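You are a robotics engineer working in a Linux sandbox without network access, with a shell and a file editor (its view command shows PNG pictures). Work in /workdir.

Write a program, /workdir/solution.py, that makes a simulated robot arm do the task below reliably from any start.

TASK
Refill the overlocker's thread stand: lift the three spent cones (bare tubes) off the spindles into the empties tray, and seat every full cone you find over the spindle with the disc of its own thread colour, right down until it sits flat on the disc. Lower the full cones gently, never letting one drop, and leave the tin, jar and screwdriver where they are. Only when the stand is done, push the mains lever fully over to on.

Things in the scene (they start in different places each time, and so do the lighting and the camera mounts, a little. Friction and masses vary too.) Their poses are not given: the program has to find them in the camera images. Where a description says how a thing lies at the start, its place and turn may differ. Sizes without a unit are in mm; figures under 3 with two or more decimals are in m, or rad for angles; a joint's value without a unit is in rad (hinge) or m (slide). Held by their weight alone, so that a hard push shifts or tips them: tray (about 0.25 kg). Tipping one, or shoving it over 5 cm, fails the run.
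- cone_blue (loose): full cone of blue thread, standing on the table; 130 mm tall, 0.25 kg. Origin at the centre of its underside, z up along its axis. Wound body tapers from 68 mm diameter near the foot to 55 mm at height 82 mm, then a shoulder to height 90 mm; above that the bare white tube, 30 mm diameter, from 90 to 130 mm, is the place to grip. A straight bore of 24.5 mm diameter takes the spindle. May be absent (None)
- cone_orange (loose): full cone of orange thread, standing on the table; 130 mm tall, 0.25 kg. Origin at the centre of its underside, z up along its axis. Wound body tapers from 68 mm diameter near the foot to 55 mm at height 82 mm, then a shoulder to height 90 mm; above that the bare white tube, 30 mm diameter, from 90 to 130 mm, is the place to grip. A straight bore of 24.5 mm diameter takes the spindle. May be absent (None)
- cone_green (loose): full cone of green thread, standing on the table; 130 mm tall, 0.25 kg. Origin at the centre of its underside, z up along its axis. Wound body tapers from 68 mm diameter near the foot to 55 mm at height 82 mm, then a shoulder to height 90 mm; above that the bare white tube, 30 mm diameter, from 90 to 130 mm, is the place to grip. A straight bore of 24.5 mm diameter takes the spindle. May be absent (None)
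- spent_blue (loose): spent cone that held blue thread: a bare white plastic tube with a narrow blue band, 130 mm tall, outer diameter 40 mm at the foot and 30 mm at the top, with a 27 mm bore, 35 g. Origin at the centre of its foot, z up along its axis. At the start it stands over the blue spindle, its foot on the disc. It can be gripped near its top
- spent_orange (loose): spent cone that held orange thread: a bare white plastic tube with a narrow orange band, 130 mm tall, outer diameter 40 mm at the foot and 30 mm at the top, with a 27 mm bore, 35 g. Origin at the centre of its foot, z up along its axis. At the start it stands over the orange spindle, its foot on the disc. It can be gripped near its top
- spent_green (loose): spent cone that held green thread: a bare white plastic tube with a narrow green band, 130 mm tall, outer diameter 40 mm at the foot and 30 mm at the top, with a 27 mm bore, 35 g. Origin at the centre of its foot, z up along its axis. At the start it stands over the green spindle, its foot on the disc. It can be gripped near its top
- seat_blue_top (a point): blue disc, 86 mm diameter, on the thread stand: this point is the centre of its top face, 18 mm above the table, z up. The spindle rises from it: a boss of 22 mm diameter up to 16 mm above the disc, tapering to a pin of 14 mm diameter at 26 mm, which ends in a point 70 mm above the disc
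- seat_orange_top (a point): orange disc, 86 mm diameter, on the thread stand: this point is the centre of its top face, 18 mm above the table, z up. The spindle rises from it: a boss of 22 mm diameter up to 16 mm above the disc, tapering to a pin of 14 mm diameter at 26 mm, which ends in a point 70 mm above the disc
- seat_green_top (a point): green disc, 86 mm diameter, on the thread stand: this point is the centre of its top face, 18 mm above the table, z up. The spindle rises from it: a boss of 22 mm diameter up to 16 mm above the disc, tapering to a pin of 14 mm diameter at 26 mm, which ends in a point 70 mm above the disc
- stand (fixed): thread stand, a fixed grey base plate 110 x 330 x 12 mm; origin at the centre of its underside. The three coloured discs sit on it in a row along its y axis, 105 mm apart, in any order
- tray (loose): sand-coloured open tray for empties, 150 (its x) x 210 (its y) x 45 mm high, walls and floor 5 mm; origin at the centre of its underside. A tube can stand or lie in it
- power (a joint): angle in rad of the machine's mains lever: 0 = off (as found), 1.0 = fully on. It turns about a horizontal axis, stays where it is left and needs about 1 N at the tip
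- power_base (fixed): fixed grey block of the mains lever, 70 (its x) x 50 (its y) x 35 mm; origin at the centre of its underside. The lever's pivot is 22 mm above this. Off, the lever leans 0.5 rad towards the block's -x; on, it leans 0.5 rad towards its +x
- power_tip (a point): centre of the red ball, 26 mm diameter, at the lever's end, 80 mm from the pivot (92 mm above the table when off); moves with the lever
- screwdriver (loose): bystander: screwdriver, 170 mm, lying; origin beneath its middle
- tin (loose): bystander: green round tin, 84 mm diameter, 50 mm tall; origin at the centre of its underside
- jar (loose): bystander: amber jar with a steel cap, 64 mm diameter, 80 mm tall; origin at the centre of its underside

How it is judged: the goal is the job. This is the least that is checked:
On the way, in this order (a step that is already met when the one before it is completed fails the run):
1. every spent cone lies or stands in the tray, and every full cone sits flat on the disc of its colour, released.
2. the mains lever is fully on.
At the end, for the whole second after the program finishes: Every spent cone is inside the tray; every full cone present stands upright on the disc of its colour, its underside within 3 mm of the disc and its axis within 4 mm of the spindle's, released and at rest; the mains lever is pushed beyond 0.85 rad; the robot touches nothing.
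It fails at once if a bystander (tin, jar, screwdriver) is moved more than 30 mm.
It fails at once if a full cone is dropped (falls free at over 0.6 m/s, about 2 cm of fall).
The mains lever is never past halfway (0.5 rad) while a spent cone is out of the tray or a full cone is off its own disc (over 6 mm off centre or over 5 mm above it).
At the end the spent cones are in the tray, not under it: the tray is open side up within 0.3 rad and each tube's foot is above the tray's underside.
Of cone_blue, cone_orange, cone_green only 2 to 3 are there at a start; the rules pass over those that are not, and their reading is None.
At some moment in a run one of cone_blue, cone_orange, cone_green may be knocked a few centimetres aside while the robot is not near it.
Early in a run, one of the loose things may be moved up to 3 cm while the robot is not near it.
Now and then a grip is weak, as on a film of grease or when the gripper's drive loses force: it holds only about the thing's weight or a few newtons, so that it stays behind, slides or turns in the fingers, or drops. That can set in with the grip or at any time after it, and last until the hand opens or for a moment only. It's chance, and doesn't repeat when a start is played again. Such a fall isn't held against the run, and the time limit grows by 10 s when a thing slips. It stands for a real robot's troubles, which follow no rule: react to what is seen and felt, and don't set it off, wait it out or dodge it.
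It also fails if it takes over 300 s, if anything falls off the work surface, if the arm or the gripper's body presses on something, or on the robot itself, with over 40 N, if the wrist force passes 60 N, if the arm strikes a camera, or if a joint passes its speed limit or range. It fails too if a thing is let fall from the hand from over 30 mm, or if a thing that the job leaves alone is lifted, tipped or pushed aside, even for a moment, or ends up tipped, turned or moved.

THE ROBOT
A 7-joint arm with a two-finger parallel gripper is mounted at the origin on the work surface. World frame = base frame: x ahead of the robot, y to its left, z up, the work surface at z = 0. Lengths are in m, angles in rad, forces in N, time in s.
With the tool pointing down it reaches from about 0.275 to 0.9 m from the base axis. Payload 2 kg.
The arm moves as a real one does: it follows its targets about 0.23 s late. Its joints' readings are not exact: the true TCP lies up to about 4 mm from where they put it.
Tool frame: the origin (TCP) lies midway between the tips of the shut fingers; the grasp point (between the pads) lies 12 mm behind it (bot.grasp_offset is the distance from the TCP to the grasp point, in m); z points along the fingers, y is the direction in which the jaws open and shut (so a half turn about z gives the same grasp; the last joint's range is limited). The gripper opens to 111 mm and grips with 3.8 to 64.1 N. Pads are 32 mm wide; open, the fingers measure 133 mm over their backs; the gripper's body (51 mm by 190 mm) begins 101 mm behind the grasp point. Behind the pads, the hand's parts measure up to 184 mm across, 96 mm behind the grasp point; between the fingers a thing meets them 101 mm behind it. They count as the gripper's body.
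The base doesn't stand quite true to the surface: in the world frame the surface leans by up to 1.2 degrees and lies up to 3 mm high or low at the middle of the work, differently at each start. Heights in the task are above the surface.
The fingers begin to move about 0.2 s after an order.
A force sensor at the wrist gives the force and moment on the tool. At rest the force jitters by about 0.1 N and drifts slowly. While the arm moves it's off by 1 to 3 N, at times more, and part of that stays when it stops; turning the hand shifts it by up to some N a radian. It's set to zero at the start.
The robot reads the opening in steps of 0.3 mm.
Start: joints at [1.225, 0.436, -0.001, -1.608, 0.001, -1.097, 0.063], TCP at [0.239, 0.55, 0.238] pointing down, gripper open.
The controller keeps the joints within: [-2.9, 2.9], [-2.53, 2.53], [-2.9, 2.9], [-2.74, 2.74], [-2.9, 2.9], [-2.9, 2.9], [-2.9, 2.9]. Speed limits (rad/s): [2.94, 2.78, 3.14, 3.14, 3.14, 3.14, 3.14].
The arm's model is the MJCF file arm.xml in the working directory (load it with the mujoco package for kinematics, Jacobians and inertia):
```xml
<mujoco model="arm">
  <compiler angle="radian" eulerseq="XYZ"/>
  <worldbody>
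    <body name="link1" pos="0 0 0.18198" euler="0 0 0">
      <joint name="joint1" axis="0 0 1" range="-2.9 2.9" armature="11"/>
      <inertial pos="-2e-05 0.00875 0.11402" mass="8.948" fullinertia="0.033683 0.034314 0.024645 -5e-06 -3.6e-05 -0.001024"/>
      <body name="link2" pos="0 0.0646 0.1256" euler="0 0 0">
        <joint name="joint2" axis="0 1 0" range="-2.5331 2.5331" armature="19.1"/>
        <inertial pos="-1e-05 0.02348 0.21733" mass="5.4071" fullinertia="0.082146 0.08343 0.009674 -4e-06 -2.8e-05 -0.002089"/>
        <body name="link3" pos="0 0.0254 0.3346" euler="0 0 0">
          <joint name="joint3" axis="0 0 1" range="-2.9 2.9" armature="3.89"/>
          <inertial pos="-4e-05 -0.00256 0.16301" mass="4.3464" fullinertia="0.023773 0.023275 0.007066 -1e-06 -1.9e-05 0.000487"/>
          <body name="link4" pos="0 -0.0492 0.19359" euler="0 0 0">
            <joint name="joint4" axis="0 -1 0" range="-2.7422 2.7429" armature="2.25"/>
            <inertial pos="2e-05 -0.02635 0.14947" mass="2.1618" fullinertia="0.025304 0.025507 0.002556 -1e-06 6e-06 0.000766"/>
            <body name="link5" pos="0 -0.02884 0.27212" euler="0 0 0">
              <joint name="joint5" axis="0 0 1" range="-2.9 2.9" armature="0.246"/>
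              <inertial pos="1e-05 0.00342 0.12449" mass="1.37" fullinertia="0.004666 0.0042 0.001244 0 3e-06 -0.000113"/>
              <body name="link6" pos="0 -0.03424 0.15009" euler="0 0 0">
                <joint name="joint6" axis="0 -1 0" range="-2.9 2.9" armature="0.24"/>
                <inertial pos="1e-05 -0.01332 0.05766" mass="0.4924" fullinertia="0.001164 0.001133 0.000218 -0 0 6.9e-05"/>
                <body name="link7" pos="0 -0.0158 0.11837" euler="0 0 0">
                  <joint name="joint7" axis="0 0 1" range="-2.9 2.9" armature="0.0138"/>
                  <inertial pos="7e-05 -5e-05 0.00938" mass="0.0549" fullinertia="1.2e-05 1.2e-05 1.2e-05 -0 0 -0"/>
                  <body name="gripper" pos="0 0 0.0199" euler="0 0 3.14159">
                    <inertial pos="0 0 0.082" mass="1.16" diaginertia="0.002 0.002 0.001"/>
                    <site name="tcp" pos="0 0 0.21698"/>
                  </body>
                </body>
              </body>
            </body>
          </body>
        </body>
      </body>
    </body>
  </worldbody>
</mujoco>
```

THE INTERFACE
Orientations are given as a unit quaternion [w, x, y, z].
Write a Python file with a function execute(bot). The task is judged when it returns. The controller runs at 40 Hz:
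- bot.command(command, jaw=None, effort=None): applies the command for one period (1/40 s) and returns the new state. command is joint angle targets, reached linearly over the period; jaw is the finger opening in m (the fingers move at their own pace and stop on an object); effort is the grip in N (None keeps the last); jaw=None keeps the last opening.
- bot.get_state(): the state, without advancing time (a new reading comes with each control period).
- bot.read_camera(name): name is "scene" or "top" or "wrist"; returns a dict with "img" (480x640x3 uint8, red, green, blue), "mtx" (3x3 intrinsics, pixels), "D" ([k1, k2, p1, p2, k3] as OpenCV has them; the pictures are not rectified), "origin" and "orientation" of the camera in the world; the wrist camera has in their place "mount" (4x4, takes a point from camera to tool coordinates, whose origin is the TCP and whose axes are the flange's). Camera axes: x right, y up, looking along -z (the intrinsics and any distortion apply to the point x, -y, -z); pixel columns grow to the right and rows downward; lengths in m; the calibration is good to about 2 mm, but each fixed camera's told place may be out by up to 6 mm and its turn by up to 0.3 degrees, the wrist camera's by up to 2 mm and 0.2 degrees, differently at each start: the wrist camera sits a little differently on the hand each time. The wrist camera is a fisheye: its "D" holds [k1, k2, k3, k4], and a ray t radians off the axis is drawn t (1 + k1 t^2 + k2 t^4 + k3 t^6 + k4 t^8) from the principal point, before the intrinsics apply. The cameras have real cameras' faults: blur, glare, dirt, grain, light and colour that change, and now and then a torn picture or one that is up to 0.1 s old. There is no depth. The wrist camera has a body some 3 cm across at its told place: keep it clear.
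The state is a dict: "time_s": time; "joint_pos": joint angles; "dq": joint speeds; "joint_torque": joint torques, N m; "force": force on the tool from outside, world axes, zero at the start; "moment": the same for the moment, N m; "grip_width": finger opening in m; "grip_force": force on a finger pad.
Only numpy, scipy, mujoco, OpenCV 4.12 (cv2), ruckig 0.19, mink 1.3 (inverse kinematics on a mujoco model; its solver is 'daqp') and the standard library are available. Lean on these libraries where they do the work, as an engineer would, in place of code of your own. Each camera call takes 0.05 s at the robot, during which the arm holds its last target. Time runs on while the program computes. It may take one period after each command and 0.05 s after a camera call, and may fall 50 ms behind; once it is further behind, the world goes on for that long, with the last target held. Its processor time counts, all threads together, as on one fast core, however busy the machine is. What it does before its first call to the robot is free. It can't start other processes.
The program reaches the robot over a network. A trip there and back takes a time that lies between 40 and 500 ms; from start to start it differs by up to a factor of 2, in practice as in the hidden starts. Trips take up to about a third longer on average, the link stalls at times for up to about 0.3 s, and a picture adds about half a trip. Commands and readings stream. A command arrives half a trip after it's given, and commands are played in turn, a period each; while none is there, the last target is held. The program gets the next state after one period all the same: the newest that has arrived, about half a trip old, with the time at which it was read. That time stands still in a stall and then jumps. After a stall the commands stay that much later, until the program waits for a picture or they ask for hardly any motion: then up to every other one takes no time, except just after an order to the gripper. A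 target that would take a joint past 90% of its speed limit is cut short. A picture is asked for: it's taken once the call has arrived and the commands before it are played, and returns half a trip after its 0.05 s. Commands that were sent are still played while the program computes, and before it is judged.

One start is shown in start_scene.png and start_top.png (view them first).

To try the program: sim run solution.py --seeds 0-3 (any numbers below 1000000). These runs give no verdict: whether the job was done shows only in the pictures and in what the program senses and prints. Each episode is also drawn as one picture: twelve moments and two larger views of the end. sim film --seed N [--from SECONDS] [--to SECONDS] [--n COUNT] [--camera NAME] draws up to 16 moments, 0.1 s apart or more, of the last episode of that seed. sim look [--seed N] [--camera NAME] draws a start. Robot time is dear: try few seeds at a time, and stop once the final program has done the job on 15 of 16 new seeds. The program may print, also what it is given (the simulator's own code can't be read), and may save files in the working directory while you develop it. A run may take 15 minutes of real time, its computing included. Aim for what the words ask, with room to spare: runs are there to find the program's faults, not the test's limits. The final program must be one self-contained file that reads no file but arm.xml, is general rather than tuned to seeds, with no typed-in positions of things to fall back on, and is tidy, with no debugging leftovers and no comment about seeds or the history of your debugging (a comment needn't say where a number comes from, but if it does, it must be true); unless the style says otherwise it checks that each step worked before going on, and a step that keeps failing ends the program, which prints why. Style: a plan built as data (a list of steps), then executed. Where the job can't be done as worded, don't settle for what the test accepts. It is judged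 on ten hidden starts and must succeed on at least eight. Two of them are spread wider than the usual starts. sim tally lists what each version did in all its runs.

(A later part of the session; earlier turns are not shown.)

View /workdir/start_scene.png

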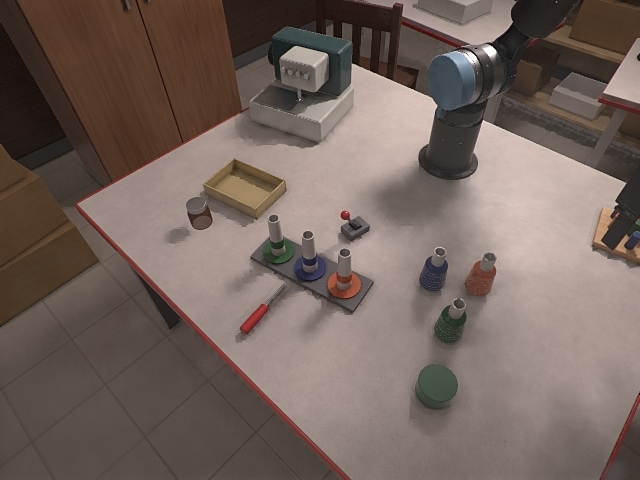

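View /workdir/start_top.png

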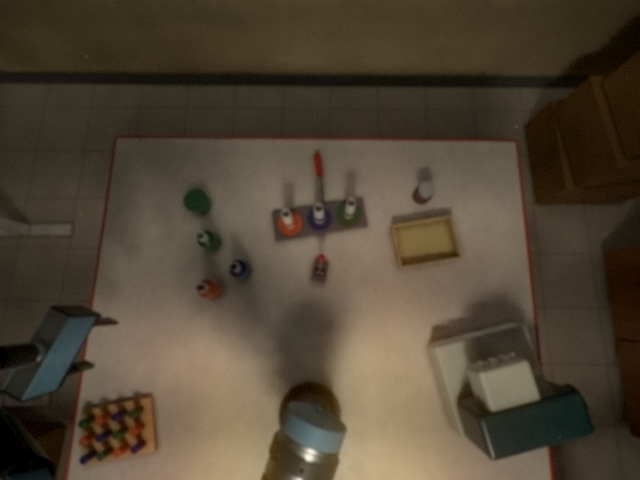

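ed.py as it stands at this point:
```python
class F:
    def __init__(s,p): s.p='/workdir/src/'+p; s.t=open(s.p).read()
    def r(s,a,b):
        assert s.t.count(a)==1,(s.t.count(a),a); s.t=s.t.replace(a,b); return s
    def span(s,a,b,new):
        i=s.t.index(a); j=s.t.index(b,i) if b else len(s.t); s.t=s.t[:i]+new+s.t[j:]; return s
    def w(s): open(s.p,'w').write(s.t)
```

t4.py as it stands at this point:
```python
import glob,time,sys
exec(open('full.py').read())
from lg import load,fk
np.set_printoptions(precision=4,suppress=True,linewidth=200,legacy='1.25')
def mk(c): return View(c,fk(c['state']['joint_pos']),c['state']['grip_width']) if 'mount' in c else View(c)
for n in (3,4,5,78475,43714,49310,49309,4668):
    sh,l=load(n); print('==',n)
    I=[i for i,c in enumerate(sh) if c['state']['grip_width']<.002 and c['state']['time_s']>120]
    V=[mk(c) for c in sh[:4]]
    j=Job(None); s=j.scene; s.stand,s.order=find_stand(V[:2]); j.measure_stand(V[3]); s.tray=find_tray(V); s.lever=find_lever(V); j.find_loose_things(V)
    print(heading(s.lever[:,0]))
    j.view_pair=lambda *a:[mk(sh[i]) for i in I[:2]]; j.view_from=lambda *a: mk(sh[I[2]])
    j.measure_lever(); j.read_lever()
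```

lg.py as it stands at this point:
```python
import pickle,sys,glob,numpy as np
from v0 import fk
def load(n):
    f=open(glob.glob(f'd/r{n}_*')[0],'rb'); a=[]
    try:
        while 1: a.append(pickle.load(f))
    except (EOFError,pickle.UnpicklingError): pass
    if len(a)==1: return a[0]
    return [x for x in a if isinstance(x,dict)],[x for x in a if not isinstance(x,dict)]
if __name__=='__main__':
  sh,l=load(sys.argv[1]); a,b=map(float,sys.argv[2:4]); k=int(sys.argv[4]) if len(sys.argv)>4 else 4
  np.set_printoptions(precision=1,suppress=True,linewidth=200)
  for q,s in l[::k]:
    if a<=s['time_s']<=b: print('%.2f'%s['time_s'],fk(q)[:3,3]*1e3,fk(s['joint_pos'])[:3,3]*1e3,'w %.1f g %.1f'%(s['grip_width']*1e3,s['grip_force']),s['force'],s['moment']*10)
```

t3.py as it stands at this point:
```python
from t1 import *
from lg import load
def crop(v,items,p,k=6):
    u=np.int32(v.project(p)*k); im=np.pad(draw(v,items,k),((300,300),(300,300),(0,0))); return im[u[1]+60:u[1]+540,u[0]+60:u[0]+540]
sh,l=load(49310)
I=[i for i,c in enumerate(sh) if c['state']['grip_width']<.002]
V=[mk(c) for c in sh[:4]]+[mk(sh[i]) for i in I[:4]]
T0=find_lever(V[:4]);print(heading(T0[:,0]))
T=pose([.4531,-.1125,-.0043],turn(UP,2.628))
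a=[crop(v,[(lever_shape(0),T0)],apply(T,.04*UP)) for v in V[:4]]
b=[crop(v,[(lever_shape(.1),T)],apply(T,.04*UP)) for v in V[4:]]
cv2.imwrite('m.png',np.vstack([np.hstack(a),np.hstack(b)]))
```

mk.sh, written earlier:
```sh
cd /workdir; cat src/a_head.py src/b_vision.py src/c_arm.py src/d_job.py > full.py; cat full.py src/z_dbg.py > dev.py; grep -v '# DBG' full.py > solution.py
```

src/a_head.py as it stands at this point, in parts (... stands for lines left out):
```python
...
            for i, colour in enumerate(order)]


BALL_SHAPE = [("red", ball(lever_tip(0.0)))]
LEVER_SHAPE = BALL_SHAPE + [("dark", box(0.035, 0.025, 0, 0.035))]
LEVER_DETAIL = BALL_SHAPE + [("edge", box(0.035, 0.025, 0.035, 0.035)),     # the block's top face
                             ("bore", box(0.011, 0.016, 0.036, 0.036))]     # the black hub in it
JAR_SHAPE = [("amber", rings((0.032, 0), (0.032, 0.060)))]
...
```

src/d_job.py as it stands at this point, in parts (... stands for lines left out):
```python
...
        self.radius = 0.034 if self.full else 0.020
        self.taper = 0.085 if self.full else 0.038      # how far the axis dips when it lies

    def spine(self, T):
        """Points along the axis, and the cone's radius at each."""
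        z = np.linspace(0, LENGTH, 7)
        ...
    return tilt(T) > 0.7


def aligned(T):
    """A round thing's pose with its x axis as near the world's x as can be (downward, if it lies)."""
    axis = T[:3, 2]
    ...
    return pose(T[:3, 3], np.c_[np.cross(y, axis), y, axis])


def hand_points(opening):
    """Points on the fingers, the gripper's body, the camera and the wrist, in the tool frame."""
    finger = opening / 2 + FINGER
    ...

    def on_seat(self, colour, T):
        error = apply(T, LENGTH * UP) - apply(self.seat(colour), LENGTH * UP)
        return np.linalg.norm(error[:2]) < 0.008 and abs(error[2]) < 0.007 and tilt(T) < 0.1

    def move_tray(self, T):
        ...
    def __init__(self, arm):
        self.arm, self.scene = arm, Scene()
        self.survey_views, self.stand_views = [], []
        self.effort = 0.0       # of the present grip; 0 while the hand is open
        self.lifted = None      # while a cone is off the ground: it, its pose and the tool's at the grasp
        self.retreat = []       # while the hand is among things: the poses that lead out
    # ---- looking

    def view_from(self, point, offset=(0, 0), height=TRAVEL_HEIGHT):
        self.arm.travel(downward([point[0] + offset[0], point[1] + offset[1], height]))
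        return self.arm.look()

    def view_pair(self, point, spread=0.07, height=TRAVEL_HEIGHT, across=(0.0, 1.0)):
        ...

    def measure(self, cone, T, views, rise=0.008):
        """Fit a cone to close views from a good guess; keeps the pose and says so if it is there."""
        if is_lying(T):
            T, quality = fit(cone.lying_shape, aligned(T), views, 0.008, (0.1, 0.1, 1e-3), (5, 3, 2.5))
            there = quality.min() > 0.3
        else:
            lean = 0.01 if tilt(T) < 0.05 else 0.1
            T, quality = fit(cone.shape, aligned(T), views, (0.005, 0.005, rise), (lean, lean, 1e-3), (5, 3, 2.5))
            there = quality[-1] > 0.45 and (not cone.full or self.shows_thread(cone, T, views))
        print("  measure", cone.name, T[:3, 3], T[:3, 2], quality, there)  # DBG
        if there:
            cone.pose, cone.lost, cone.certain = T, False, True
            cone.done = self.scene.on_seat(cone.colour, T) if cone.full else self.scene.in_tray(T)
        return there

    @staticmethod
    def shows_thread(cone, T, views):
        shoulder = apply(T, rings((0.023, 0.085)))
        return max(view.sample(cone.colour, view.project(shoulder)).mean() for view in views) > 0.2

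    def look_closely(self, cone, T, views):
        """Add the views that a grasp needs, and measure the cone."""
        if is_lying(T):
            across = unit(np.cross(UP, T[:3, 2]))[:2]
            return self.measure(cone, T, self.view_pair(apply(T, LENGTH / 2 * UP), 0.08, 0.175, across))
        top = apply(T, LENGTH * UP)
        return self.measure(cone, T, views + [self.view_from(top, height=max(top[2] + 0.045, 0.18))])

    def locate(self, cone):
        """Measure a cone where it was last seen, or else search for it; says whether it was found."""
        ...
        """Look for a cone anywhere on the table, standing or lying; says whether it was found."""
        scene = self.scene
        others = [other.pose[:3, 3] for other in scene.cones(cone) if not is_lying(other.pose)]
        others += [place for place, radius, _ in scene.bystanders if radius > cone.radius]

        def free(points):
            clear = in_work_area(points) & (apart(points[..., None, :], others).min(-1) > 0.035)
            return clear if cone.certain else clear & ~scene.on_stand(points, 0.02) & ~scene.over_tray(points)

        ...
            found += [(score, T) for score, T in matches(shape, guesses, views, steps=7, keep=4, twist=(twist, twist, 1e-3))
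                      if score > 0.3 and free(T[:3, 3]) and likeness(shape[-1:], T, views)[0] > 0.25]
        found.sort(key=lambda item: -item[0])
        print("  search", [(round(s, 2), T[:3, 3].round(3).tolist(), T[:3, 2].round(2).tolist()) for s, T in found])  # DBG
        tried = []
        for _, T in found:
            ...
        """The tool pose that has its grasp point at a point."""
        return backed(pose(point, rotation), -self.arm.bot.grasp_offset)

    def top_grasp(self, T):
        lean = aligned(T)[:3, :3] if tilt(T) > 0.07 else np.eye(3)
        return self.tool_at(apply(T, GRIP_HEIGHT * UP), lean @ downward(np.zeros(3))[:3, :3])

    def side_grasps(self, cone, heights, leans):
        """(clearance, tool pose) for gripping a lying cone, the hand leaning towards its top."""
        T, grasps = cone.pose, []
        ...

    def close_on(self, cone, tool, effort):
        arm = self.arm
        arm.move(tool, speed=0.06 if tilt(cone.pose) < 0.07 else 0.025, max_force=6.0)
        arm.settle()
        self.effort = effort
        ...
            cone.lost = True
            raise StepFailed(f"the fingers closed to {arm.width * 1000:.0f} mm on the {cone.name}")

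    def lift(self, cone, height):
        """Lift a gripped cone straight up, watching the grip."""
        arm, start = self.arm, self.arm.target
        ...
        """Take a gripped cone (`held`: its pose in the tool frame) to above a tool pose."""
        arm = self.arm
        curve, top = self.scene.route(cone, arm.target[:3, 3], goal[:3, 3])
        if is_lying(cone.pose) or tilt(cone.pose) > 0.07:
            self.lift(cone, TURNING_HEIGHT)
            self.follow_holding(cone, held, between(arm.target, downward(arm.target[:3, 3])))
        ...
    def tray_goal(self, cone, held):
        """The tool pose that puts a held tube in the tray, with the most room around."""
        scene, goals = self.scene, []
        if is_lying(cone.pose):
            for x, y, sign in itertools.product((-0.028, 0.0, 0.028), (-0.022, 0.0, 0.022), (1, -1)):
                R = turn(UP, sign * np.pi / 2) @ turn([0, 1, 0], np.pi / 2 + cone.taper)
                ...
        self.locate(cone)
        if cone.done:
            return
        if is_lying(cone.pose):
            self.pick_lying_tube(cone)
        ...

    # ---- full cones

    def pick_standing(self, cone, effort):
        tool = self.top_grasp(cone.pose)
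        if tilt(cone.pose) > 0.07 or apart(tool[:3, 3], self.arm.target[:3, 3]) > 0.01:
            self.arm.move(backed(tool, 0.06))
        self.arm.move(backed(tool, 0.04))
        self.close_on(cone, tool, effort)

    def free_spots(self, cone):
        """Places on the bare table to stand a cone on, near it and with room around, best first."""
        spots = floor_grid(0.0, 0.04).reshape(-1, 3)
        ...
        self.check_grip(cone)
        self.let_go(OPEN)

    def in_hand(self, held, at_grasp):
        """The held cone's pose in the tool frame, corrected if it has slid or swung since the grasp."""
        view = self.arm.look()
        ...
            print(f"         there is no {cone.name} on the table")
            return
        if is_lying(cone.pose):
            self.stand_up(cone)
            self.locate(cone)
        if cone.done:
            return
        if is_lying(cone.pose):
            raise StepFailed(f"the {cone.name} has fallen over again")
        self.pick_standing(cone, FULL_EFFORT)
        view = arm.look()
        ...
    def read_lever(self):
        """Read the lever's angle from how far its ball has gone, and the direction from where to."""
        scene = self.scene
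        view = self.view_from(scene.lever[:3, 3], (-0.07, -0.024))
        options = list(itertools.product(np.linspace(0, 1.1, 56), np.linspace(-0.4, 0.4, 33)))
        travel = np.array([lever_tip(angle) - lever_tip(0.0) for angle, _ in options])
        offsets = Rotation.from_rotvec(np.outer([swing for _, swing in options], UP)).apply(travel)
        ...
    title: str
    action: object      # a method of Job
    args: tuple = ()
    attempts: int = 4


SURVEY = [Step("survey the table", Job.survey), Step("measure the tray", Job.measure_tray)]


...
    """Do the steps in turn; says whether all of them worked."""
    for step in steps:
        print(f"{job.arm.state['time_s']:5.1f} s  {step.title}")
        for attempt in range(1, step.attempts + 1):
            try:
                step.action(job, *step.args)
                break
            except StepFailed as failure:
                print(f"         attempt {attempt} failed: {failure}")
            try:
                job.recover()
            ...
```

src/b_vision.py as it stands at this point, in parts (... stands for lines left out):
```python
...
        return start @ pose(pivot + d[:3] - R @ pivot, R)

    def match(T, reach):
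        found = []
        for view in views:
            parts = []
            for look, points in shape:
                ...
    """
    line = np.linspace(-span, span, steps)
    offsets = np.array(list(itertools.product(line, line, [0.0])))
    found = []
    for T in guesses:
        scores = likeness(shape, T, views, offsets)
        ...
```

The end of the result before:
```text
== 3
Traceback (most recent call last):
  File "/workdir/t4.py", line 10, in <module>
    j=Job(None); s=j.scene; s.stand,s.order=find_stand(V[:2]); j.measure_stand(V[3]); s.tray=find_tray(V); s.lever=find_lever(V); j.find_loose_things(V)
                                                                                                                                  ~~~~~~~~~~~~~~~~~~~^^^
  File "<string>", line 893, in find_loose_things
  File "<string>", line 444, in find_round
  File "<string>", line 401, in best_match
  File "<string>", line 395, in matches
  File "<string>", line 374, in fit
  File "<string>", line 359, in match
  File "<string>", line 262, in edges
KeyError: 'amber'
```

```bash
cd /workdir; python - <<'E'
from ed import F
f=F('b_vision.py')
f.r('''"sand": (47, 21, 0.24)}''','''"sand": (47, 21, 0.24), "amber": (10, 24, 0.30)}''')
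f.r('''self.maps["amber"] = self.maps["orange"] * ramp(r, 0.55, 0.35)''','''self.maps["amber"] *= ramp(r, 0.65, 0.4)''').w()
E
sh mk.sh; python t4.py | grep -v -e '  stand' -e survey
```

```text
== 3
  jar 0.41515628639611096
  bystanders [[0.688, 0.436, -0.003], [0.844, -0.041, -0.003], [0.694, -0.037, -0.003], [0.682, -0.418, -0.004]] tray [ 0.4733 -0.4241 -0.0092] lever [ 0.4106  0.0921 -0.0018]
-2.982189407269537
  lever [ 0.4093  0.0941 -0.0022] -3.073493802162827 -3.0617337336927286 [0.9505 0.5676 0.7619]
  angle 1.0 0.025000000000000022 0.9997105734133586
== 4
  jar 0.23005891203353004
  bystanders [[0.65, 0.439, 0.001], [0.866, -0.201, -0.005], [0.735, -0.127, -0.005], [0.64, -0.471, -0.001]] tray [ 0.4276 -0.4358 -0.0036] lever [0.4958 0.0176 0.0025]
-2.9220351388277876
  lever [0.4938 0.0198 0.    ] -2.9524696615821955 -2.9634096259798293 [0.9505 0.8781 0.7517]
  angle 1.02 0.04999999999999999 0.8314297825648159
== 5
  jar 0.23861648444400332
  bystanders [[0.627, 0.459, 0.005], [0.857, -0.045, -0.001], [0.707, -0.046, -0.001], [0.705, -0.41, -0.003]] tray [ 0.5588 -0.4259 -0.0092] lever [0.4273 0.079  0.0004]
-2.9454376483981157
  lever [ 0.4262  0.0799 -0.005 ] -2.915002791332982 -2.93633993146666 [0.8119 0.6502 0.8911]
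  angle 1.02 0.0 0.9999014868996606
== 78475
  jar 0.1927190958670826
  bystanders [[0.689, 0.408, -0.002], [0.808, -0.006, -0.007], [0.658, -0.002, -0.007], [0.717, -0.393, 0.001]] tray [ 0.5757 -0.432  -0.0096] lever [ 0.4115 -0.1209 -0.0096]
2.8373414576667284
  lever [ 0.4093 -0.1212 -0.0081] 2.8677760570999804 2.916647919841227 [0.901  0.4244 0.7723]
  angle 0.04 -0.4 0.9926110116690787
== 43714
  jar 0.22550510684041228
  bystanders [[0.693, 0.461, 0.005], [0.841, 0.026, 0.003], [0.692, 0.005, 0.003], [0.649, -0.428, 0.003]] tray [ 0.4282 -0.2727 -0.0045] lever [0.3866 0.1511 0.0022]
-2.848922527245147
  lever [ 0.3862  0.1498 -0.0013] -2.818487791301658 -2.814267612271788 [0.9505 0.751  0.7088]
  angle 1.0 0.025000000000000022 0.9999990000010001
== 49310
  jar 0.19502875094113484
  bystanders [[0.675, 0.434, -0.002], [0.867, -0.075, -0.004], [0.737, -0.0, -0.004], [0.323, -0.763, 0.005]] tray [ 0.4808 -0.4074 -0.0039] lever [ 0.452  -0.1161 -0.0042]
2.680882561714414
  lever [ 0.4444 -0.1185 -0.0033] 2.863491477079733 2.8774577692654417 [0.9307 0.6199 0.8644]
  angle 1.0 0.025000000000000022 0.9969196483173207
== 49309
  jar 0.13884249107564958
  bystanders [[0.704, 0.394, 0.0], [0.878, -0.136, -0.002], [0.728, -0.138, -0.002], [0.713, -0.425, -0.0]] tray [ 0.4894 -0.3401  0.0004] lever [ 0.4838 -0.1676 -0.0002]
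3.086507718369343
  lever [ 0.4824 -0.1691 -0.0015] -3.135808714304066 3.1396780175571437 [0.9505 0.713  0.8384]
  angle 1.0 -0.025000000000000022 0.9996596114930375
== 4668
  jar 0.28719141296870476
  bystanders [[0.651, 0.397, -0.004], [0.716, -0.067, -0.005], [0.865, -0.052, -0.005], [0.714, -0.434, -0.005]] tray [ 0.4362 -0.4024 -0.0087] lever [ 0.4171  0.0777 -0.0006]
-2.9001341493970023
  lever [0.4138 0.0786 0.0003] -2.900134107568432 -2.929062408061466 [0.9406 0.5446 0.8748]
  angle 1.0 0.0 0.999123408644841
```

```bash
cd /workdir; cat > src/topple.py <<'E'
def _execute(bot):
    job = Job(Arm(MODEL, bot)); arm=job.arm
    run(job, SURVEY)
    cs=[c for c in job.scene.full.values() if c.pose is not None]
    for c,a in zip(cs,ANGLES):
        job.locate(c); p=c.pose[:3,3]; d=np.array([np.cos(a),np.sin(a),0]); yaw=a%np.pi-np.pi/2
        arm.order_jaw(0.001); arm.travel(downward(p-.04*d+.2*UP,yaw)); arm.move(downward(p-.04*d+.102*UP,yaw),speed=.1)
        arm.move(downward(p+.075*d+.102*UP,yaw),speed=.08); arm.rise(.2); c.lost=True
    run(job, make_plan(job.scene)); print(arm.state['time_s'])
E
(cat dev.py src/topple.py; echo 'ANGLES=[0.3]') > f1.py;  sim run f1.py --seeds 6 | cut -c1-250 | grep -v -e 'spent' -e '  tray' -e '  stand'
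```

```text
seed 6: ran (212.27 s, 3.47 s of it while the program computed)
  peaks (forces smoothed over 0.04 s; joint_speed as a share of its limit): {'wrist_N': 26.6, 'joint_speed': 0.42}
  printed:
    log d/r62651_.pkl
      0.0 s  survey the table
      survey blue 0.71 [0.565  0.2191 0.0058]
      survey orange 0.26 [ 0.8202 -0.1845  0.002 ]
      survey green 0.6 [0.428 0.23  0.   ]
      jar 0.22437914164042733
      bystanders [[0.65, 0.439, 0.001], [0.866, -0.201, -0.005], [0.735, -0.127, -0.005], [0.641, -0.469, -0.0]] tray [ 0.4275 -0.4358 -0.0036] lever [0.4958 0.0175 0.0023]
      6.2 s  measure the tray
      local 0.53
      measure full blue cone [0.5642 0.2198 0.0016] [ 0.008  -0.0101  0.9999] [0.5228 0.901 ] True
      grasp 0.0312 12.0 [-0.0729 -0.6677  0.6724]
      set down True [-0.0001 -0.0001  0.0005] 0.03124
      grasp 0.0312 12.0 [ 0.2852 -0.2348  0.8043]
      search [(0.58, [0.784, -0.146, 0.037], [0.75, -0.51, -0.43]), (0.52, [0.866, -0.192, 0.01], [-0.94, 0.35, 0.04]), (0.49, [0.858, -0.203, 0.02], [-0.81, 0.59, -0.04]), (0.48, [0.8, -0.175, 0.011], [0.96, -0.28, 0.04]), (0.36, [0.674, -0.084, 0.0
      grasp 0.0244 24.0 [-0.434  -0.5308  2.4519]
      search [(0.45, [0.873, -0.197, 0.009], [-0.9, 0.44, 0.05]), (0.43, [0.873, -0.202, 0.016], [-0.79, 0.61, -0.05]), (0.43, [0.653, -0.079, 0.019], [0.0, -0.01, 1.0]), (0.43, [0.706, -0.092, 0.049], [-0.76, 0.56, -0.34]), (0.39, [0.806, -0.157, 0.
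      grasp 0.0312 12.0 [ 0.1438 -0.2383  0.5912]
      set down True [-0.0001 -0.0001  0.0002] 0.03124
      grasp 0.031 12.0 [0.128  0.2604 1.0583]
      set down True [-0.     -0.0002  0.0023] 0.030956
    121.8 s  check the tray
    125.9 s  seat the full green cone
      local 0.47
      measure full green cone [0.4266 0.2296 0.0036] [ 0.0061 -0.0071  1.    ] [0.4253 0.9406] True
      grasp 0.0295 17.0 [ 0.0825 -0.0096  0.4195]
      held [-0.0011  0.      0.1026] [ 0.0072  0.0079 -0.9999] [0.0488 0.6805]
      in hand 0.93 [0.025 0.3  ] 0.93
      seated True [-0.     -0.     -0.0002]
      measure full green cone [ 0.6479 -0.1836  0.0174] [ 0.0016 -0.01    0.9999] [0.1856 0.9057] True
    148.7 s  seat the full blue cone
      search [(0.63, [0.582, 0.269, 0.005], [-0.02, 0.09, 1.0]), (0.52, [0.643, 0.065, 0.067], [0.41, -0.85, -0.33]), (0.5, [0.643, 0.067, 0.07], [0.4, -0.85, -0.34]), (0.5, [0.688, 0.045, 0.049], [-1.0, -0.05, -0.08]), (0.49, [0.661, 0.072, 0.063], 
      measure full blue cone [0.5782 0.2642 0.0023] [0.0159 0.1172 0.993 ] [0.3032 0.9505] True
      grasp 0.0312 16.9 [-0.6553  0.3208  6.8166]
      held [-0.0003  0.0033  0.1028] [ 0.0013  0.     -1.    ] [0.0042 0.8592]
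      in hand 0.59 [ 0.007 -0.05 ] 0.76
      seated True [ 0.0007 -0.     -0.0015]
      measure full blue cone [0.6598 0.0251 0.0184] [ 0.0012 -0.0099  1.    ] [0.2156 0.9057] True
    177.9 s  seat the full orange cone
      search [(0.31, [0.811, -0.193, 0.005], [0.06, 0.16, 0.99])]
      measure full orange cone [ 0.814  -0.1943  0.0055] [0.0498 0.1631 0.9853] [0.1881 0.0373] False
      search []
             there is no full orange cone on the table
    188.6 s  check the stand
      measure full blue cone [0.6599 0.0261 0.0209] [-0.0013 -0.0113  0.9999] [0.27   0.9505] True
      measure full green cone [ 0.6482 -0.1836  0.0175] [ 0.0021 -0.0094  1.    ] [0.2871 0.9505] True
    194.3 s  measure the mains lever
      lever [ 0.494   0.0196 -0.0006] -2.950844034411405 -2.954946527395466 [0.9505 0.8309 0.7406]
    198.3 s  push the mains lever to on
      pushed True -0.0023996942964288888
             attempt 1 failed: the lever's ball is not to be seen
             attempt 2 failed: the lever's ball is not to be seen
             attempt 3 failed: the lever's ball is not to be seen
             attempt 4 failed: the lever's ball is not to be seen
    Stopped: could not push the mains lever to on.
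    210.925
seed 6 drawn, picture: /workdir/pics/film_14_6.png
1 run
```

```bash
cd /workdir; cat > sheet.py <<'E'
import sys
exec(open('full.py').read())
from lg import load,fk
def mk(c): return View(c,fk(c['state']['joint_pos']),c['state']['grip_width']) if 'mount' in c else View(c)
sh,l=load(sys.argv[1]); R=[tuple(map(float,a.split('-'))) for a in sys.argv[2:]]
ims=[]
for i,c in enumerate(sh):
    t=c['state']['time_s']
    if any(a<=t<=b for a,b in R):
        v=mk(c); im=np.uint8(np.clip(v.rgb*180,0,255))[30:350,80:560,::-1].copy(); cv2.putText(im,f'{i} {t:.0f}s',(5,20),0,.6,(0,255,255),2); ims.append(im)
while len(ims)%4: ims.append(ims[0]*0)
cv2.imwrite('m.png',np.vstack([np.hstack(ims[i:i+4]) for i in range(0,len(ims),4)]))
E
python sheet.py 62651 40-90 195-209; python lg.py 62651 42 52 6 | grep -v 'w 69.9'
```

View /workdir/m.png

```text
45.83 [654.8 -80.5 120.6] [654.9 -80.7 120.9] w 54.2 g 0.0 [ 0.2 -0.3  0.2] [-0.2  0.1  0. ]
45.98 [654.8 -80.5 120.6] [654.9 -80.7 120.7] w 31.2 g 12.0 [ 0.3 -0.1  0.8] [-0.1 -0.2  0. ]
46.12 [654.8 -80.5 120.6] [654.8 -80.7 120.7] w 31.2 g 12.0 [ 0.3 -0.2  0.9] [-0.1  0.   0.3]
46.27 [654.8 -80.6 123.3] [654.8 -80.7 120.7] w 31.2 g 12.0 [ 0.2 -0.2  0.8] [-0.1 -0.2  0.1]
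46.42 [654.9 -80.6 135.7] [654.8 -80.7 120.7] w 31.2 g 12.0 [ 0.3 -0.2  0.8] [-0.2 -0.2  0. ]
46.58 [654.9 -80.6 156.8] [653.4 -80.5 121.8] w 31.2 g 12.0 [-0.1 -0.1 -1. ] [-0.   0.1  0. ]
46.73 [654.9 -80.6 179.3] [653.8 -80.6 133.2] w 31.2 g 12.0 [ 0.2 -0.2 -1.2] [ 0.1 -0.2  0.2]
46.88 [654.9 -80.6 200.5] [655.  -80.7 153.8] w 31.2 g 12.0 [ 0.7 -0.7 -0.7] [-0.1 -0.   0.1]
47.02 [654.9 -80.6 213.3] [655.4 -80.7 175.9] w 31.2 g 12.0 [-0.  -0.7 -0.6] [ 0. -0.  0.]
47.17 [654.9 -80.6 216.2] [655.5 -80.7 195.9] w 31.2 g 12.0 [-0.2 -0.1 -0.2] [0.1 0.  0. ]
47.33 [654.9 -80.6 216.2] [655.5 -80.7 209.2] w 31.2 g 12.0 [ 0.3 -0.1 -0. ] [ 0.1 -0.1  0.2]
47.48 [652.3 -81.3 216.2] [654.9 -80.7 213.9] w 31.2 g 12.0 [ 0.4  0.  -0.3] [ 0.  -0.1  0. ]
47.62 [640.3 -84.8 216.2] [654.5 -80.7 214.8] w 31.2 g 12.0 [ 0.  -0.2 -0.4] [0.  0.1 0.2]
47.77 [617.8 -92.4 216.2] [651.7 -81.5 215.5] w 31.2 g 12.0 [ 0.9 -0.1 -0.4] [ 0.2 -0.5  0.2]
47.92 [ 588.4 -104.6  216.2] [640.5 -84.7 215.4] w 29.3 g 2.7 [ 0.2  0.2 -0.3] [ 0.1 -0.1  0.1]
48.08 [ 559.1 -119.8  216.2] [620.3 -91.7 216. ] w 4.0 g 0.0 [1.  0.4 0.1] [ 0.1 -0.4  0.1]
48.23 [ 531.5 -137.8  216.2] [ 593.6 -102.9  216.7] w 0.6 g 0.0 [-0.5  0.3  0.4] [ 0.1 -0.2  0. ]
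48.38 [ 506.  -158.7  216.2] [ 565.3 -117.5  217.2] w 0.6 g 0.0 [-0.5 -0.3  0.3] [0.1 0.1 0.1]
48.52 [ 483.1 -182.4  216.2] [ 537.7 -134.9  217.4] w 0.6 g 0.0 [0.1 0.3 0.8] [ 0.1 -0.1  0.2]
48.67 [ 463.  -208.6  216.2] [ 512.  -155.2  217.4] w 0.6 g 0.0 [-0.2  0.1 -0.5] [0.2 0.  0.1]
48.83 [ 445.9 -236.8  216.2] [ 488.6 -178.2  217.5] w 0.6 g 0.0 [-0.3 -0.1 -0.9] [0.2 0.  0.2]
48.98 [ 431.8 -266.6  216.2] [ 468.1 -203.7  217.5] w 0.6 g 0.0 [0.  0.2 0.1] [0.3 0.2 0.1]
49.12 [ 420.5 -297.6  216.2] [ 450.4 -231.3  217.5] w 0.6 g 0.0 [ 0.  -0.3 -0.1] [-0.   0.2  0. ]
49.27 [ 411.6 -329.4  216.2] [ 435.2 -260.3  217.6] w 0.6 g 0.0 [-0.   0.4 -0.1] [0.2 0.2 0.1]
49.42 [ 404.9 -361.7  216.2] [ 423.5 -290.9  218.1] w 0.6 g 0.0 [-0.3 -0.1 -0.4] [0.2 0.1 0.1]
49.58 [ 400.1 -394.3  216.2] [ 414.  -322.3  218. ] w 0.6 g 0.0 [ 0.1 -0.8  0.4] [0.  0.2 0.1]
49.73 [ 396.7 -427.1  216.2] [ 406.8 -354.4  218. ] w 0.6 g 0.0 [-1.2 -0.3  0.1] [ 0.1  0.2 -0. ]
49.88 [ 394.8 -458.8  216.2] [ 401.4 -386.8  218.1] w 0.6 g 0.0 [0.4 0.  0. ] [-0.   0.1  0.1]
50.02 [ 394.  -482.1  216.2] [ 397.7 -419.5  218.2] w 0.6 g 0.0 [ 1.  -0.1 -0.4] [0.  0.2 0.2]
50.17 [ 393.7 -494.2  216.2] [ 395.2 -450.7  217.9] w 0.6 g 0.0 [-0.1  0.2  0. ] [-0.2 -0.  -0. ]
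50.33 [ 393.7 -496.6  216.2] [ 393.5 -475.   217.3] w 0.6 g 0.0 [ 0.2 -0.3 -0.2] [-0.3  0.   0.1]
50.48 [ 393.7 -496.6  216.2] [ 393.4 -489.1  216.6] w 0.6 g 0.0 [ 0.2 -0.3 -0.2] [-0.3 -0.   0.1]
50.62 [ 393.7 -496.6  216.2] [ 393.7 -493.9  216.4] w 0.6 g 0.0 [ 0.1 -0.6 -0.2] [-0.1 -0.1  0.2]
50.77 [ 393.7 -496.6  216.2] [ 394.1 -495.3  216.8] w 0.6 g 0.0 [ 0.3 -0.2  0.1] [ 0.  -0.1  0.2]
50.92 [ 393.7 -496.6  216.2] [ 394.1 -495.9  216.7] w 0.6 g 0.0 [ 0.3 -0.2 -0.1] [ 0.  -0.1  0.1]
51.08 [ 393.7 -496.6  216.2] [ 393.9 -496.3  216.4] w 0.6 g 0.0 [-0.  -0.1 -0.3] [ 0.2 -0.2  0. ]
51.23 [ 393.7 -496.6  216.2] [ 393.8 -496.5  216.3] w 0.6 g 0.0 [ 0.2  0.  -0.3] [ 0.1 -0.2  0. ]
51.38 [ 393.7 -496.6  216.2] [ 393.7 -496.6  216.2] w 29.5 g 0.0 [ 0.1  0.1 -0.2] [ 0.2 -0.  -0. ]
51.52 [ 393.7 -496.6  216.2] [ 393.7 -496.6  216.2] w 47.1 g 0.0 [ 0.2  0.2 -0.3] [ 0.1 -0.1  0.1]
51.67 [ 393.7 -496.6  218.9] [ 393.7 -496.6  216.2] w 48.0 g 0.0 [ 0.1 -0.  -0.3] [ 0.1 -0.   0.1]
51.83 [ 393.7 -496.6  232.6] [ 393.7 -496.6  216.3] w 49.1 g 0.0 [ 0.   0.1 -0.3] [ 0.1 -0.1 -0. ]
51.98 [ 393.7 -496.6  246.8] [ 393.4 -496.2  218.4] w 68.4 g 0.0 [ 0.1 -0.  -0.6] [-0.   0.1  0.1]
```

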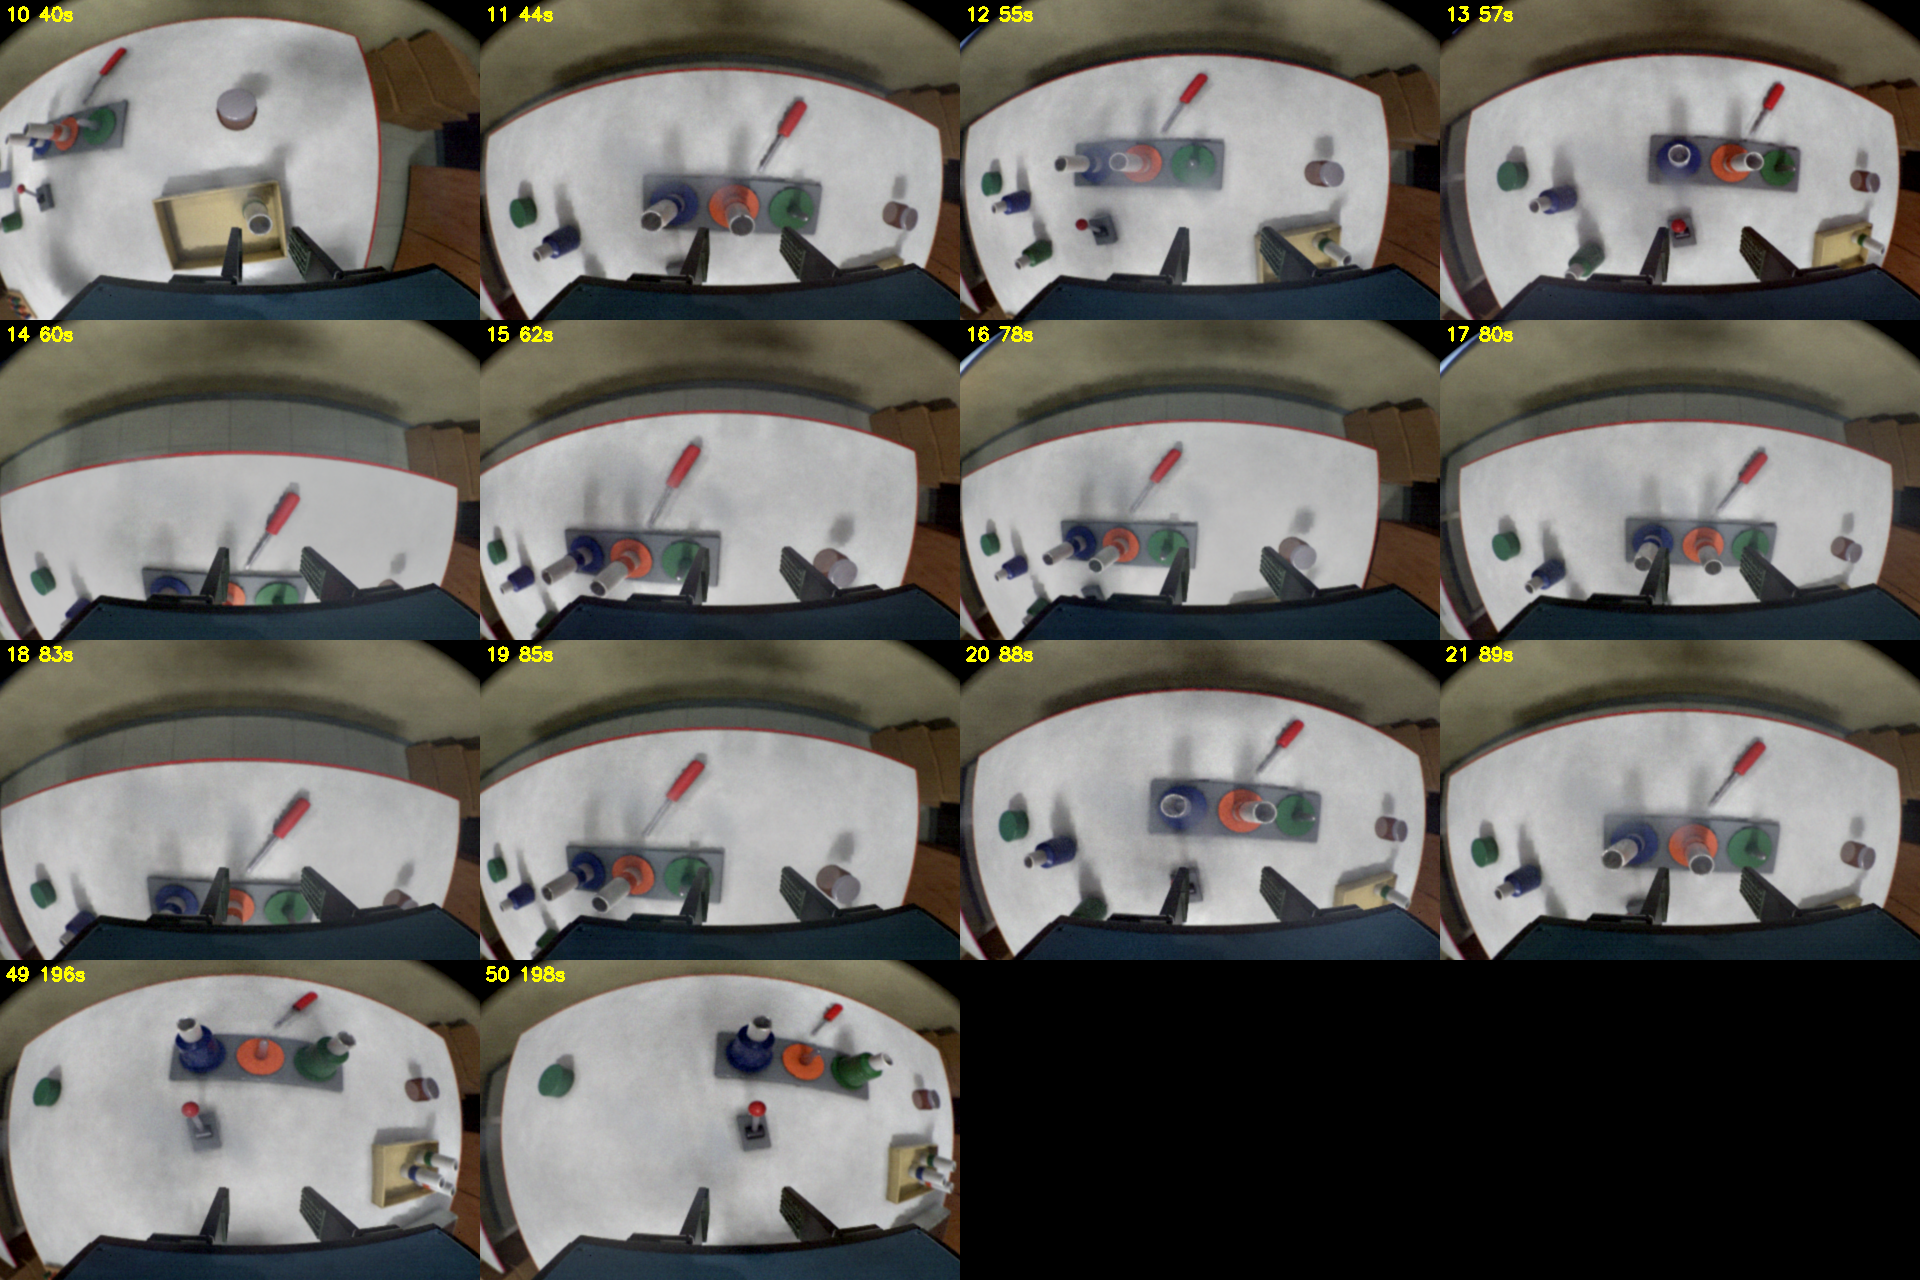

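```bash
cd /workdir; cat > t3.py <<'E'
exec(open('full.py').read())
from lg import load,fk
def mk(c): return View(c,fk(c['state']['joint_pos']),c['state']['grip_width']) if 'mount' in c else View(c)
sh,l=load(62651); v=mk(sh[51]); p=apply(pose([.494,.0196,-.0006],turn(UP,-2.955)),lever_tip(1.)); u=np.int32(v.project(p)); c=v.rgb[u[1]-3:u[1]+3,u[0]-3:u[0]+3].mean((0,1)); print(c,v.sample('red',np.array([[u]])))
a=cv2.resize(np.uint8(np.clip(v.rgb*180,0,255))[u[1]-80:u[1]+60,u[0]-100:u[0]+100,::-1],None,fx=4,fy=4);cv2.imwrite('m.png',a)
E
python t3.py
```

View /workdir/m.png

```text
[0.8043 0.6514 0.7004] [[0.]]
```

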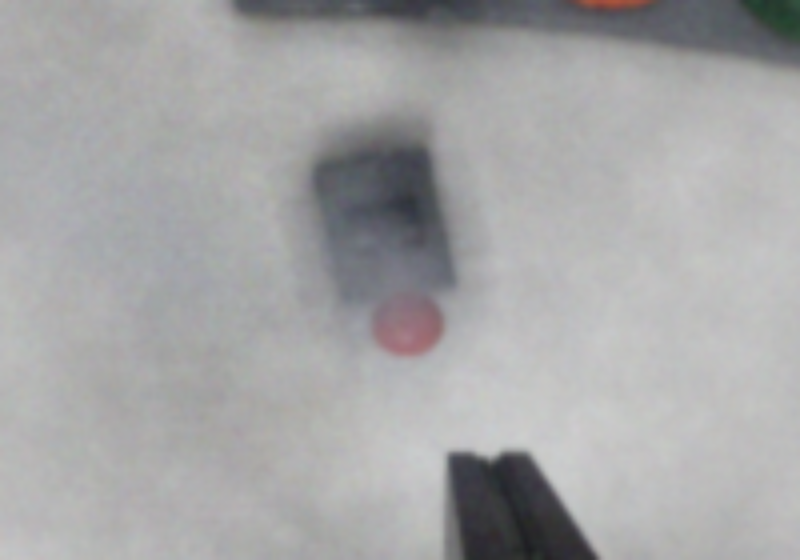

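```bash
cd /workdir; python - <<'E'
from ed import F
f=F('a_head.py')
f.r('''BALL_SHAPE = [("red", ball(lever_tip(0.0)))]
LEVER_SHAPE = BALL_SHAPE + [("dark", box(0.035, 0.025, 0, 0.035))]
''','''LEVER_SHAPE = [("red", ball(lever_tip(0.0))), ("dark", box(0.035, 0.025, 0, 0.035))]
BALL_SHAPE = [("reddish", ball(lever_tip(0.0)))]
''').w()
f=F('b_vision.py').r('''"amber": (10, 24, 0.30)}''','''"amber": (10, 24, 0.30),
            "reddish": (-10, 26, 0.20)}''').w()
f=F('d_job.py')
f.r('''    def spine(self, T):''','''    def looks_right(self, T, views):
        """Whether the thread, and on a lying cone the bare tube, show where a pose has them."""
        def share(look, points):
            return max(view.sample(look, view.project(apply(T, points))).mean() for view in views)

        if not is_lying(T):
            return not self.full or share(self.colour, rings((0.023, 0.085))) > 0.2
        if self.full:
            coloured, bare = np.linspace(0.015, 0.075, 7), [np.linspace(0.103, 0.122, 5)]
        else:
            coloured, bare = np.linspace(0.037, 0.048, 3), [np.linspace(0.008, 0.020, 4), np.linspace(0.068, 0.120, 8)]
        return (share(self.colour, np.outer(coloured, UP)) > 0.5
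                and all(share("white", np.outer(heights, UP)) > 0.6 for heights in bare))

    def spine(self, T):''')
f.span("def aligned(T):","def hand_points",'''def upright(T):
    """The upright pose of a cone whose top is where a pose has it."""
    return pose(apply(T, LENGTH * UP) - LENGTH * UP)


def aligned(T):
    """A round thing's pose with its x axis as near the world's x as can be (downward, if it lies)."""
    axis = T[:3, 2]
    y = unit(np.cross(axis, -UP if is_lying(T) else [1.0, 0, 0]))
    return pose(T[:3, 3], np.c_[np.cross(y, axis), y, axis])


''')
f.r("abs(error[2]) < 0.007 and tilt(T) < 0.1","abs(error[2]) < 0.008 and not is_lying(T)")
f.r('''        self.arm.travel(downward([point[0] + offset[0], point[1] + offset[1], height]))
''','''        """A wrist view; a new attempt looks from a little aside, past any dirt on the lens."""
        aside = [(0, 0), (0, 0), (-0.03, 0.05), (-0.03, -0.05), (0.02, 0.04)][self.attempt % 5]
        self.arm.travel(downward([*(point[:2] + offset + aside), height]))
''')
f.r("        self.effort = 0.0       #","        self.attempt = 0        # how often the present step has failed\n        self.effort = 0.0       #")
f.span("        if is_lying(T):\n            T, quality = fit(cone.lying","        print(\"  measure\"",'''        if is_lying(T):
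            T, quality = fit(cone.lying_shape, aligned(T), views, 0.008, (0.1, 0.1, 1e-3), (5, 3, 2.5))
            there = quality.min() > 0.3 and cone.looks_right(T, views)
        else:
            T, quality = fit(cone.shape, upright(T), views, (0.005, 0.005, rise), (0.008, 0.008, 1e-3), (5, 3, 2.5))
            there = quality[-1] > 0.42 and cone.looks_right(T, views)
''')
f.span("    @staticmethod\n    def shows_thread","    def look_closely","")
f.r('''        others += [place for place, radius, _ in scene.bystanders if radius > cone.radius]
''','''        others += [place for place, radius, _ in scene.bystanders if radius > 0.03 or cone.colour == "orange"]
''').r("others).min(-1) > 0.035)","others).min(-1) > 0.03)")
f.span("        found = []\n        for shape, guesses, twist","        print(\"  search\"",'''        found = [(likeness(cone.shape[-1:], T, views)[0] + score / 2, T)      # the bore is the surest sign
                 for score, T in matches(cone.shape, standing, views, steps=9, keep=5, twist=1e-3)
                 if likeness(cone.shape[-1:], T, views)[0] > 0.3 and free(T[:3, 3])]
        found += matches(cone.lying_shape, lying, views, steps=5, keep=6, twist=(0.2, 0.2, 1e-3))
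        found = sorted((item for item in found if item[0] > 0.35 and cone.looks_right(item[1], views)),
                       key=lambda item: -item[0])
''')
f.span("    def top_grasp(","    def side_grasps","")
f.r("0.06 if tilt(cone.pose) < 0.07 else 0.025","0.025 if is_lying(cone.pose) else 0.06")
f.r("if is_lying(cone.pose) or tilt(cone.pose) > 0.07:","if is_lying(cone.pose):")
f.span("    def pick_standing(","    def free_spots","")
f.r("    def lift(self",'''    def pick_standing(self, cone, effort):
        tool = self.tool_at(apply(cone.pose, GRIP_HEIGHT * UP), downward(np.zeros(3))[:3, :3])
        if apart(tool[:3, 3], self.arm.target[:3, 3]) > 0.01:
            self.arm.move(at_height(tool, self.arm.target[2, 3]))
        self.arm.move(backed(tool, 0.04))
        self.close_on(cone, tool, effort)

    def lift(self''')
f.r('''    def in_hand(self''','''    def move_to_table(self, cone):
        """Stand a cone that has come down on something, and may be leaning, on the bare table."""
        spot = self.free_spots(cone)[0]
        self.pick_standing(cone, FULL_EFFORT)
        held = np.linalg.inv(self.arm.target) @ cone.pose
        goal = downward(spot + held[2, 3] * UP)
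        self.carry(cone, held, goal)
        self.set_down(cone, goal, doubt=0.025)
        self.check_grip(cone)
        self.let_go(OPEN)
        cone.pose = pose(spot)

    def in_hand(self''')
f.r('''            self.stand_up(cone)
            self.locate(cone)
''','''            self.stand_up(cone)
            self.locate(cone)
        elif not cone.done and scene.on_stand(cone.pose[:3, 3], cone.radius - 0.005):
            self.move_to_table(cone)
            self.locate(cone)
''')
f.r('''        for attempt in range(1, step.attempts + 1):
            try:
''','''        for attempt in range(ATTEMPTS):
            job.attempt = attempt
            try:
''').r("attempt {attempt} failed","attempt {attempt + 1} failed").r("    attempts: int = 4\n","").r("SURVEY = [","ATTEMPTS = 6\nSURVEY = [")
f.t=f.t.replace("(c,), 5)","(c,))")
f.r("        view = self.view_from(scene.lever[:3, 3], (-0.07, -0.024))\n","        view = self.view_from(scene.lever[:3, 3], (-0.10, -0.024))\n")
f.w()
F('b_vision.py').r('''            self.maps["amber"] *=''','''            self.maps["white"] = ramp(level, 0.45, 0.7) * ramp(saturation, 0.22, 0.12)
            self.maps["amber"] *=''').w()
E
sh mk.sh; cat > t5.py <<'E'
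exec(open('full.py').read())
from lg import load,fk
np.set_printoptions(precision=3,suppress=True,linewidth=200,legacy='1.25')
def mk(c): return View(c,fk(c['state']['joint_pos']),c['state']['grip_width']) if 'mount' in c else View(c)
for n,kind,c,I in ((62651,'spent','orange',(12,13)),(62651,'spent','orange',(16,17)),(78475,'spent','blue',(13,14)),(78475,'full','blue',(37,38))):
    sh,l=load(n); V=[mk(c) for c in sh[:4]]
    j=Job(None); s=j.scene; s.stand,s.order=find_stand(V[:2]); j.measure_stand(V[3]); s.tray=find_tray(V); s.lever=find_lever(V); j.find_loose_things(V)
    j.look_closely=lambda *a: False
    cone=getattr(s,kind)[c]; cone.lost=True
    if kind=='full': s.spent[c].lost=True
    j.search(cone,[mk(sh[i]) for i in I])
    if I[0]==13: j.measure(cone,pose([.61,.005,.015],turn(UP,-.83)@turn([0,1,0],1.6)),[mk(sh[15]),mk(sh[16])])
E
python t5.py | grep -e search -e measure
cat > src/topple.py <<'E'
def _execute(bot):
    job = Job(Arm(MODEL, bot)); arm=job.arm
    run(job, SURVEY)
    cs=[c for c in job.scene.full.values() if c.pose is not None]
    for c,a in zip(cs,ANGLES):
        job.locate(c); job.pick_standing(c,30); arm.rise(arm.target[2,3]+.01)
        g=arm.target; p=g[:3,3]; arm.move(downward(p,a%np.pi-(np.pi if a%np.pi>1.57 else 0)))
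        d=np.array([np.cos(a),np.sin(a),0]); R=turn(np.cross(UP,d),.85)
        arm.move(pose(p+.07*d-.012*UP,R@arm.target[:3,:3]),speed=.05); arm.set_jaw(.07); job.effort=0
        arm.move(backed(arm.target,.06)); arm.rise(.25); arm.move(downward(arm.target[:3,3])); c.lost=True
    run(job, make_plan(job.scene)); print(arm.state['time_s'])
E
(cat dev.py src/topple.py; echo 'ANGLES=[1.9]') > f1.py;  sim run f1.py --seeds 5 | cut -c1-250 | grep -v -e '  tray' -e '  stand'
```

```text
  search [(0.86, [0.653, -0.08, 0.02], [0.0, -0.0, 1.0]), (0.57, [0.68, -0.086, 0.011], [0.0, -0.0, 1.0]), (0.4, [0.64, -0.069, 0.036], [0.95, -0.31, -0.04]), (0.4, [0.638, -0.083, 0.025], [0.99, 0.04, 0.11]), (0.38, [0.655, -0.049, 0.026], [0.57, -0.81, 0.13])]
seed 5: ran (25.92 s, 1.07 s of it while the program computed)
  peaks (forces smoothed over 0.04 s; joint_speed as a share of its limit): {'wrist_N': 48.46, 'joint_speed': 0.41}
  printed:
    log d/r13314_.pkl
      0.0 s  survey the table
      survey blue 0.15 [0.268 0.734 0.   ]
      survey orange 0.75 [0.3827 0.2459 0.0055]
      survey green 0.65 [0.5731 0.2925 0.0037]
      jar 0.23861648444400332
      bystanders [[0.627, 0.459, 0.005], [0.857, -0.045, -0.001], [0.707, -0.046, -0.001], [0.705, -0.41, -0.003]] tray [ 0.5588 -0.4259 -0.0092] lever [0.4273 0.079  0.0004]
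      6.4 s  measure the tray
      local 0.87
      measure full orange cone [ 0.3801  0.2459 -0.0017] [ 0.0091 -0.0087  0.9999] [0.7375 0.8812] True
      grasp 0.0295 29.8 [ 0.5154 -0.3435  0.8457]
    Traceback (most recent call last):
      File "/workdir/f1.py", line 1516, in execute
        try: _execute(spy)
             ~~~~~~~~^^^^^
      File "/workdir/f1.py", line 1527, in _execute
        arm.move(pose(p+.07*d-.012*UP,R@arm.target[:3,:3]),speed=.05); arm.set_jaw(.07); job.effort=0
        ~~~~~~~~^^^^^^^^^^^^^^^^^^^^^^^^^^^^^^^^^^^^^^^^^^^^^^^^^^^^^
      File "/workdir/f1.py", line 619, in move
        self.follow(between(self.target, goal), **limits)
        ~~~~~~~~~~~^^^^^^^^^^^^^^^^^^^^^^^^^^^^^^^^^^^^^^
      File "/workdir/f1.py", line 610, in follow
        raise StepFailed("the hand met something on its way")
    program.StepFailed: the hand met something on its way
seed 5 drawn, picture: /workdir/pics/film_15_5.png
1 run
Traceback (most recent call last):
  File "/workdir/t5.py", line 11, in <module>
    j.search(cone,[mk(sh[i]) for i in I])
    ~~~~~~~~^^^^^^^^^^^^^^^^^^^^^^^^^^^^^
  File "<string>", line 1024, in search
  File "<string>", line 865, in view_from
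AttributeError: 'NoneType' object has no attribute 'travel'
```

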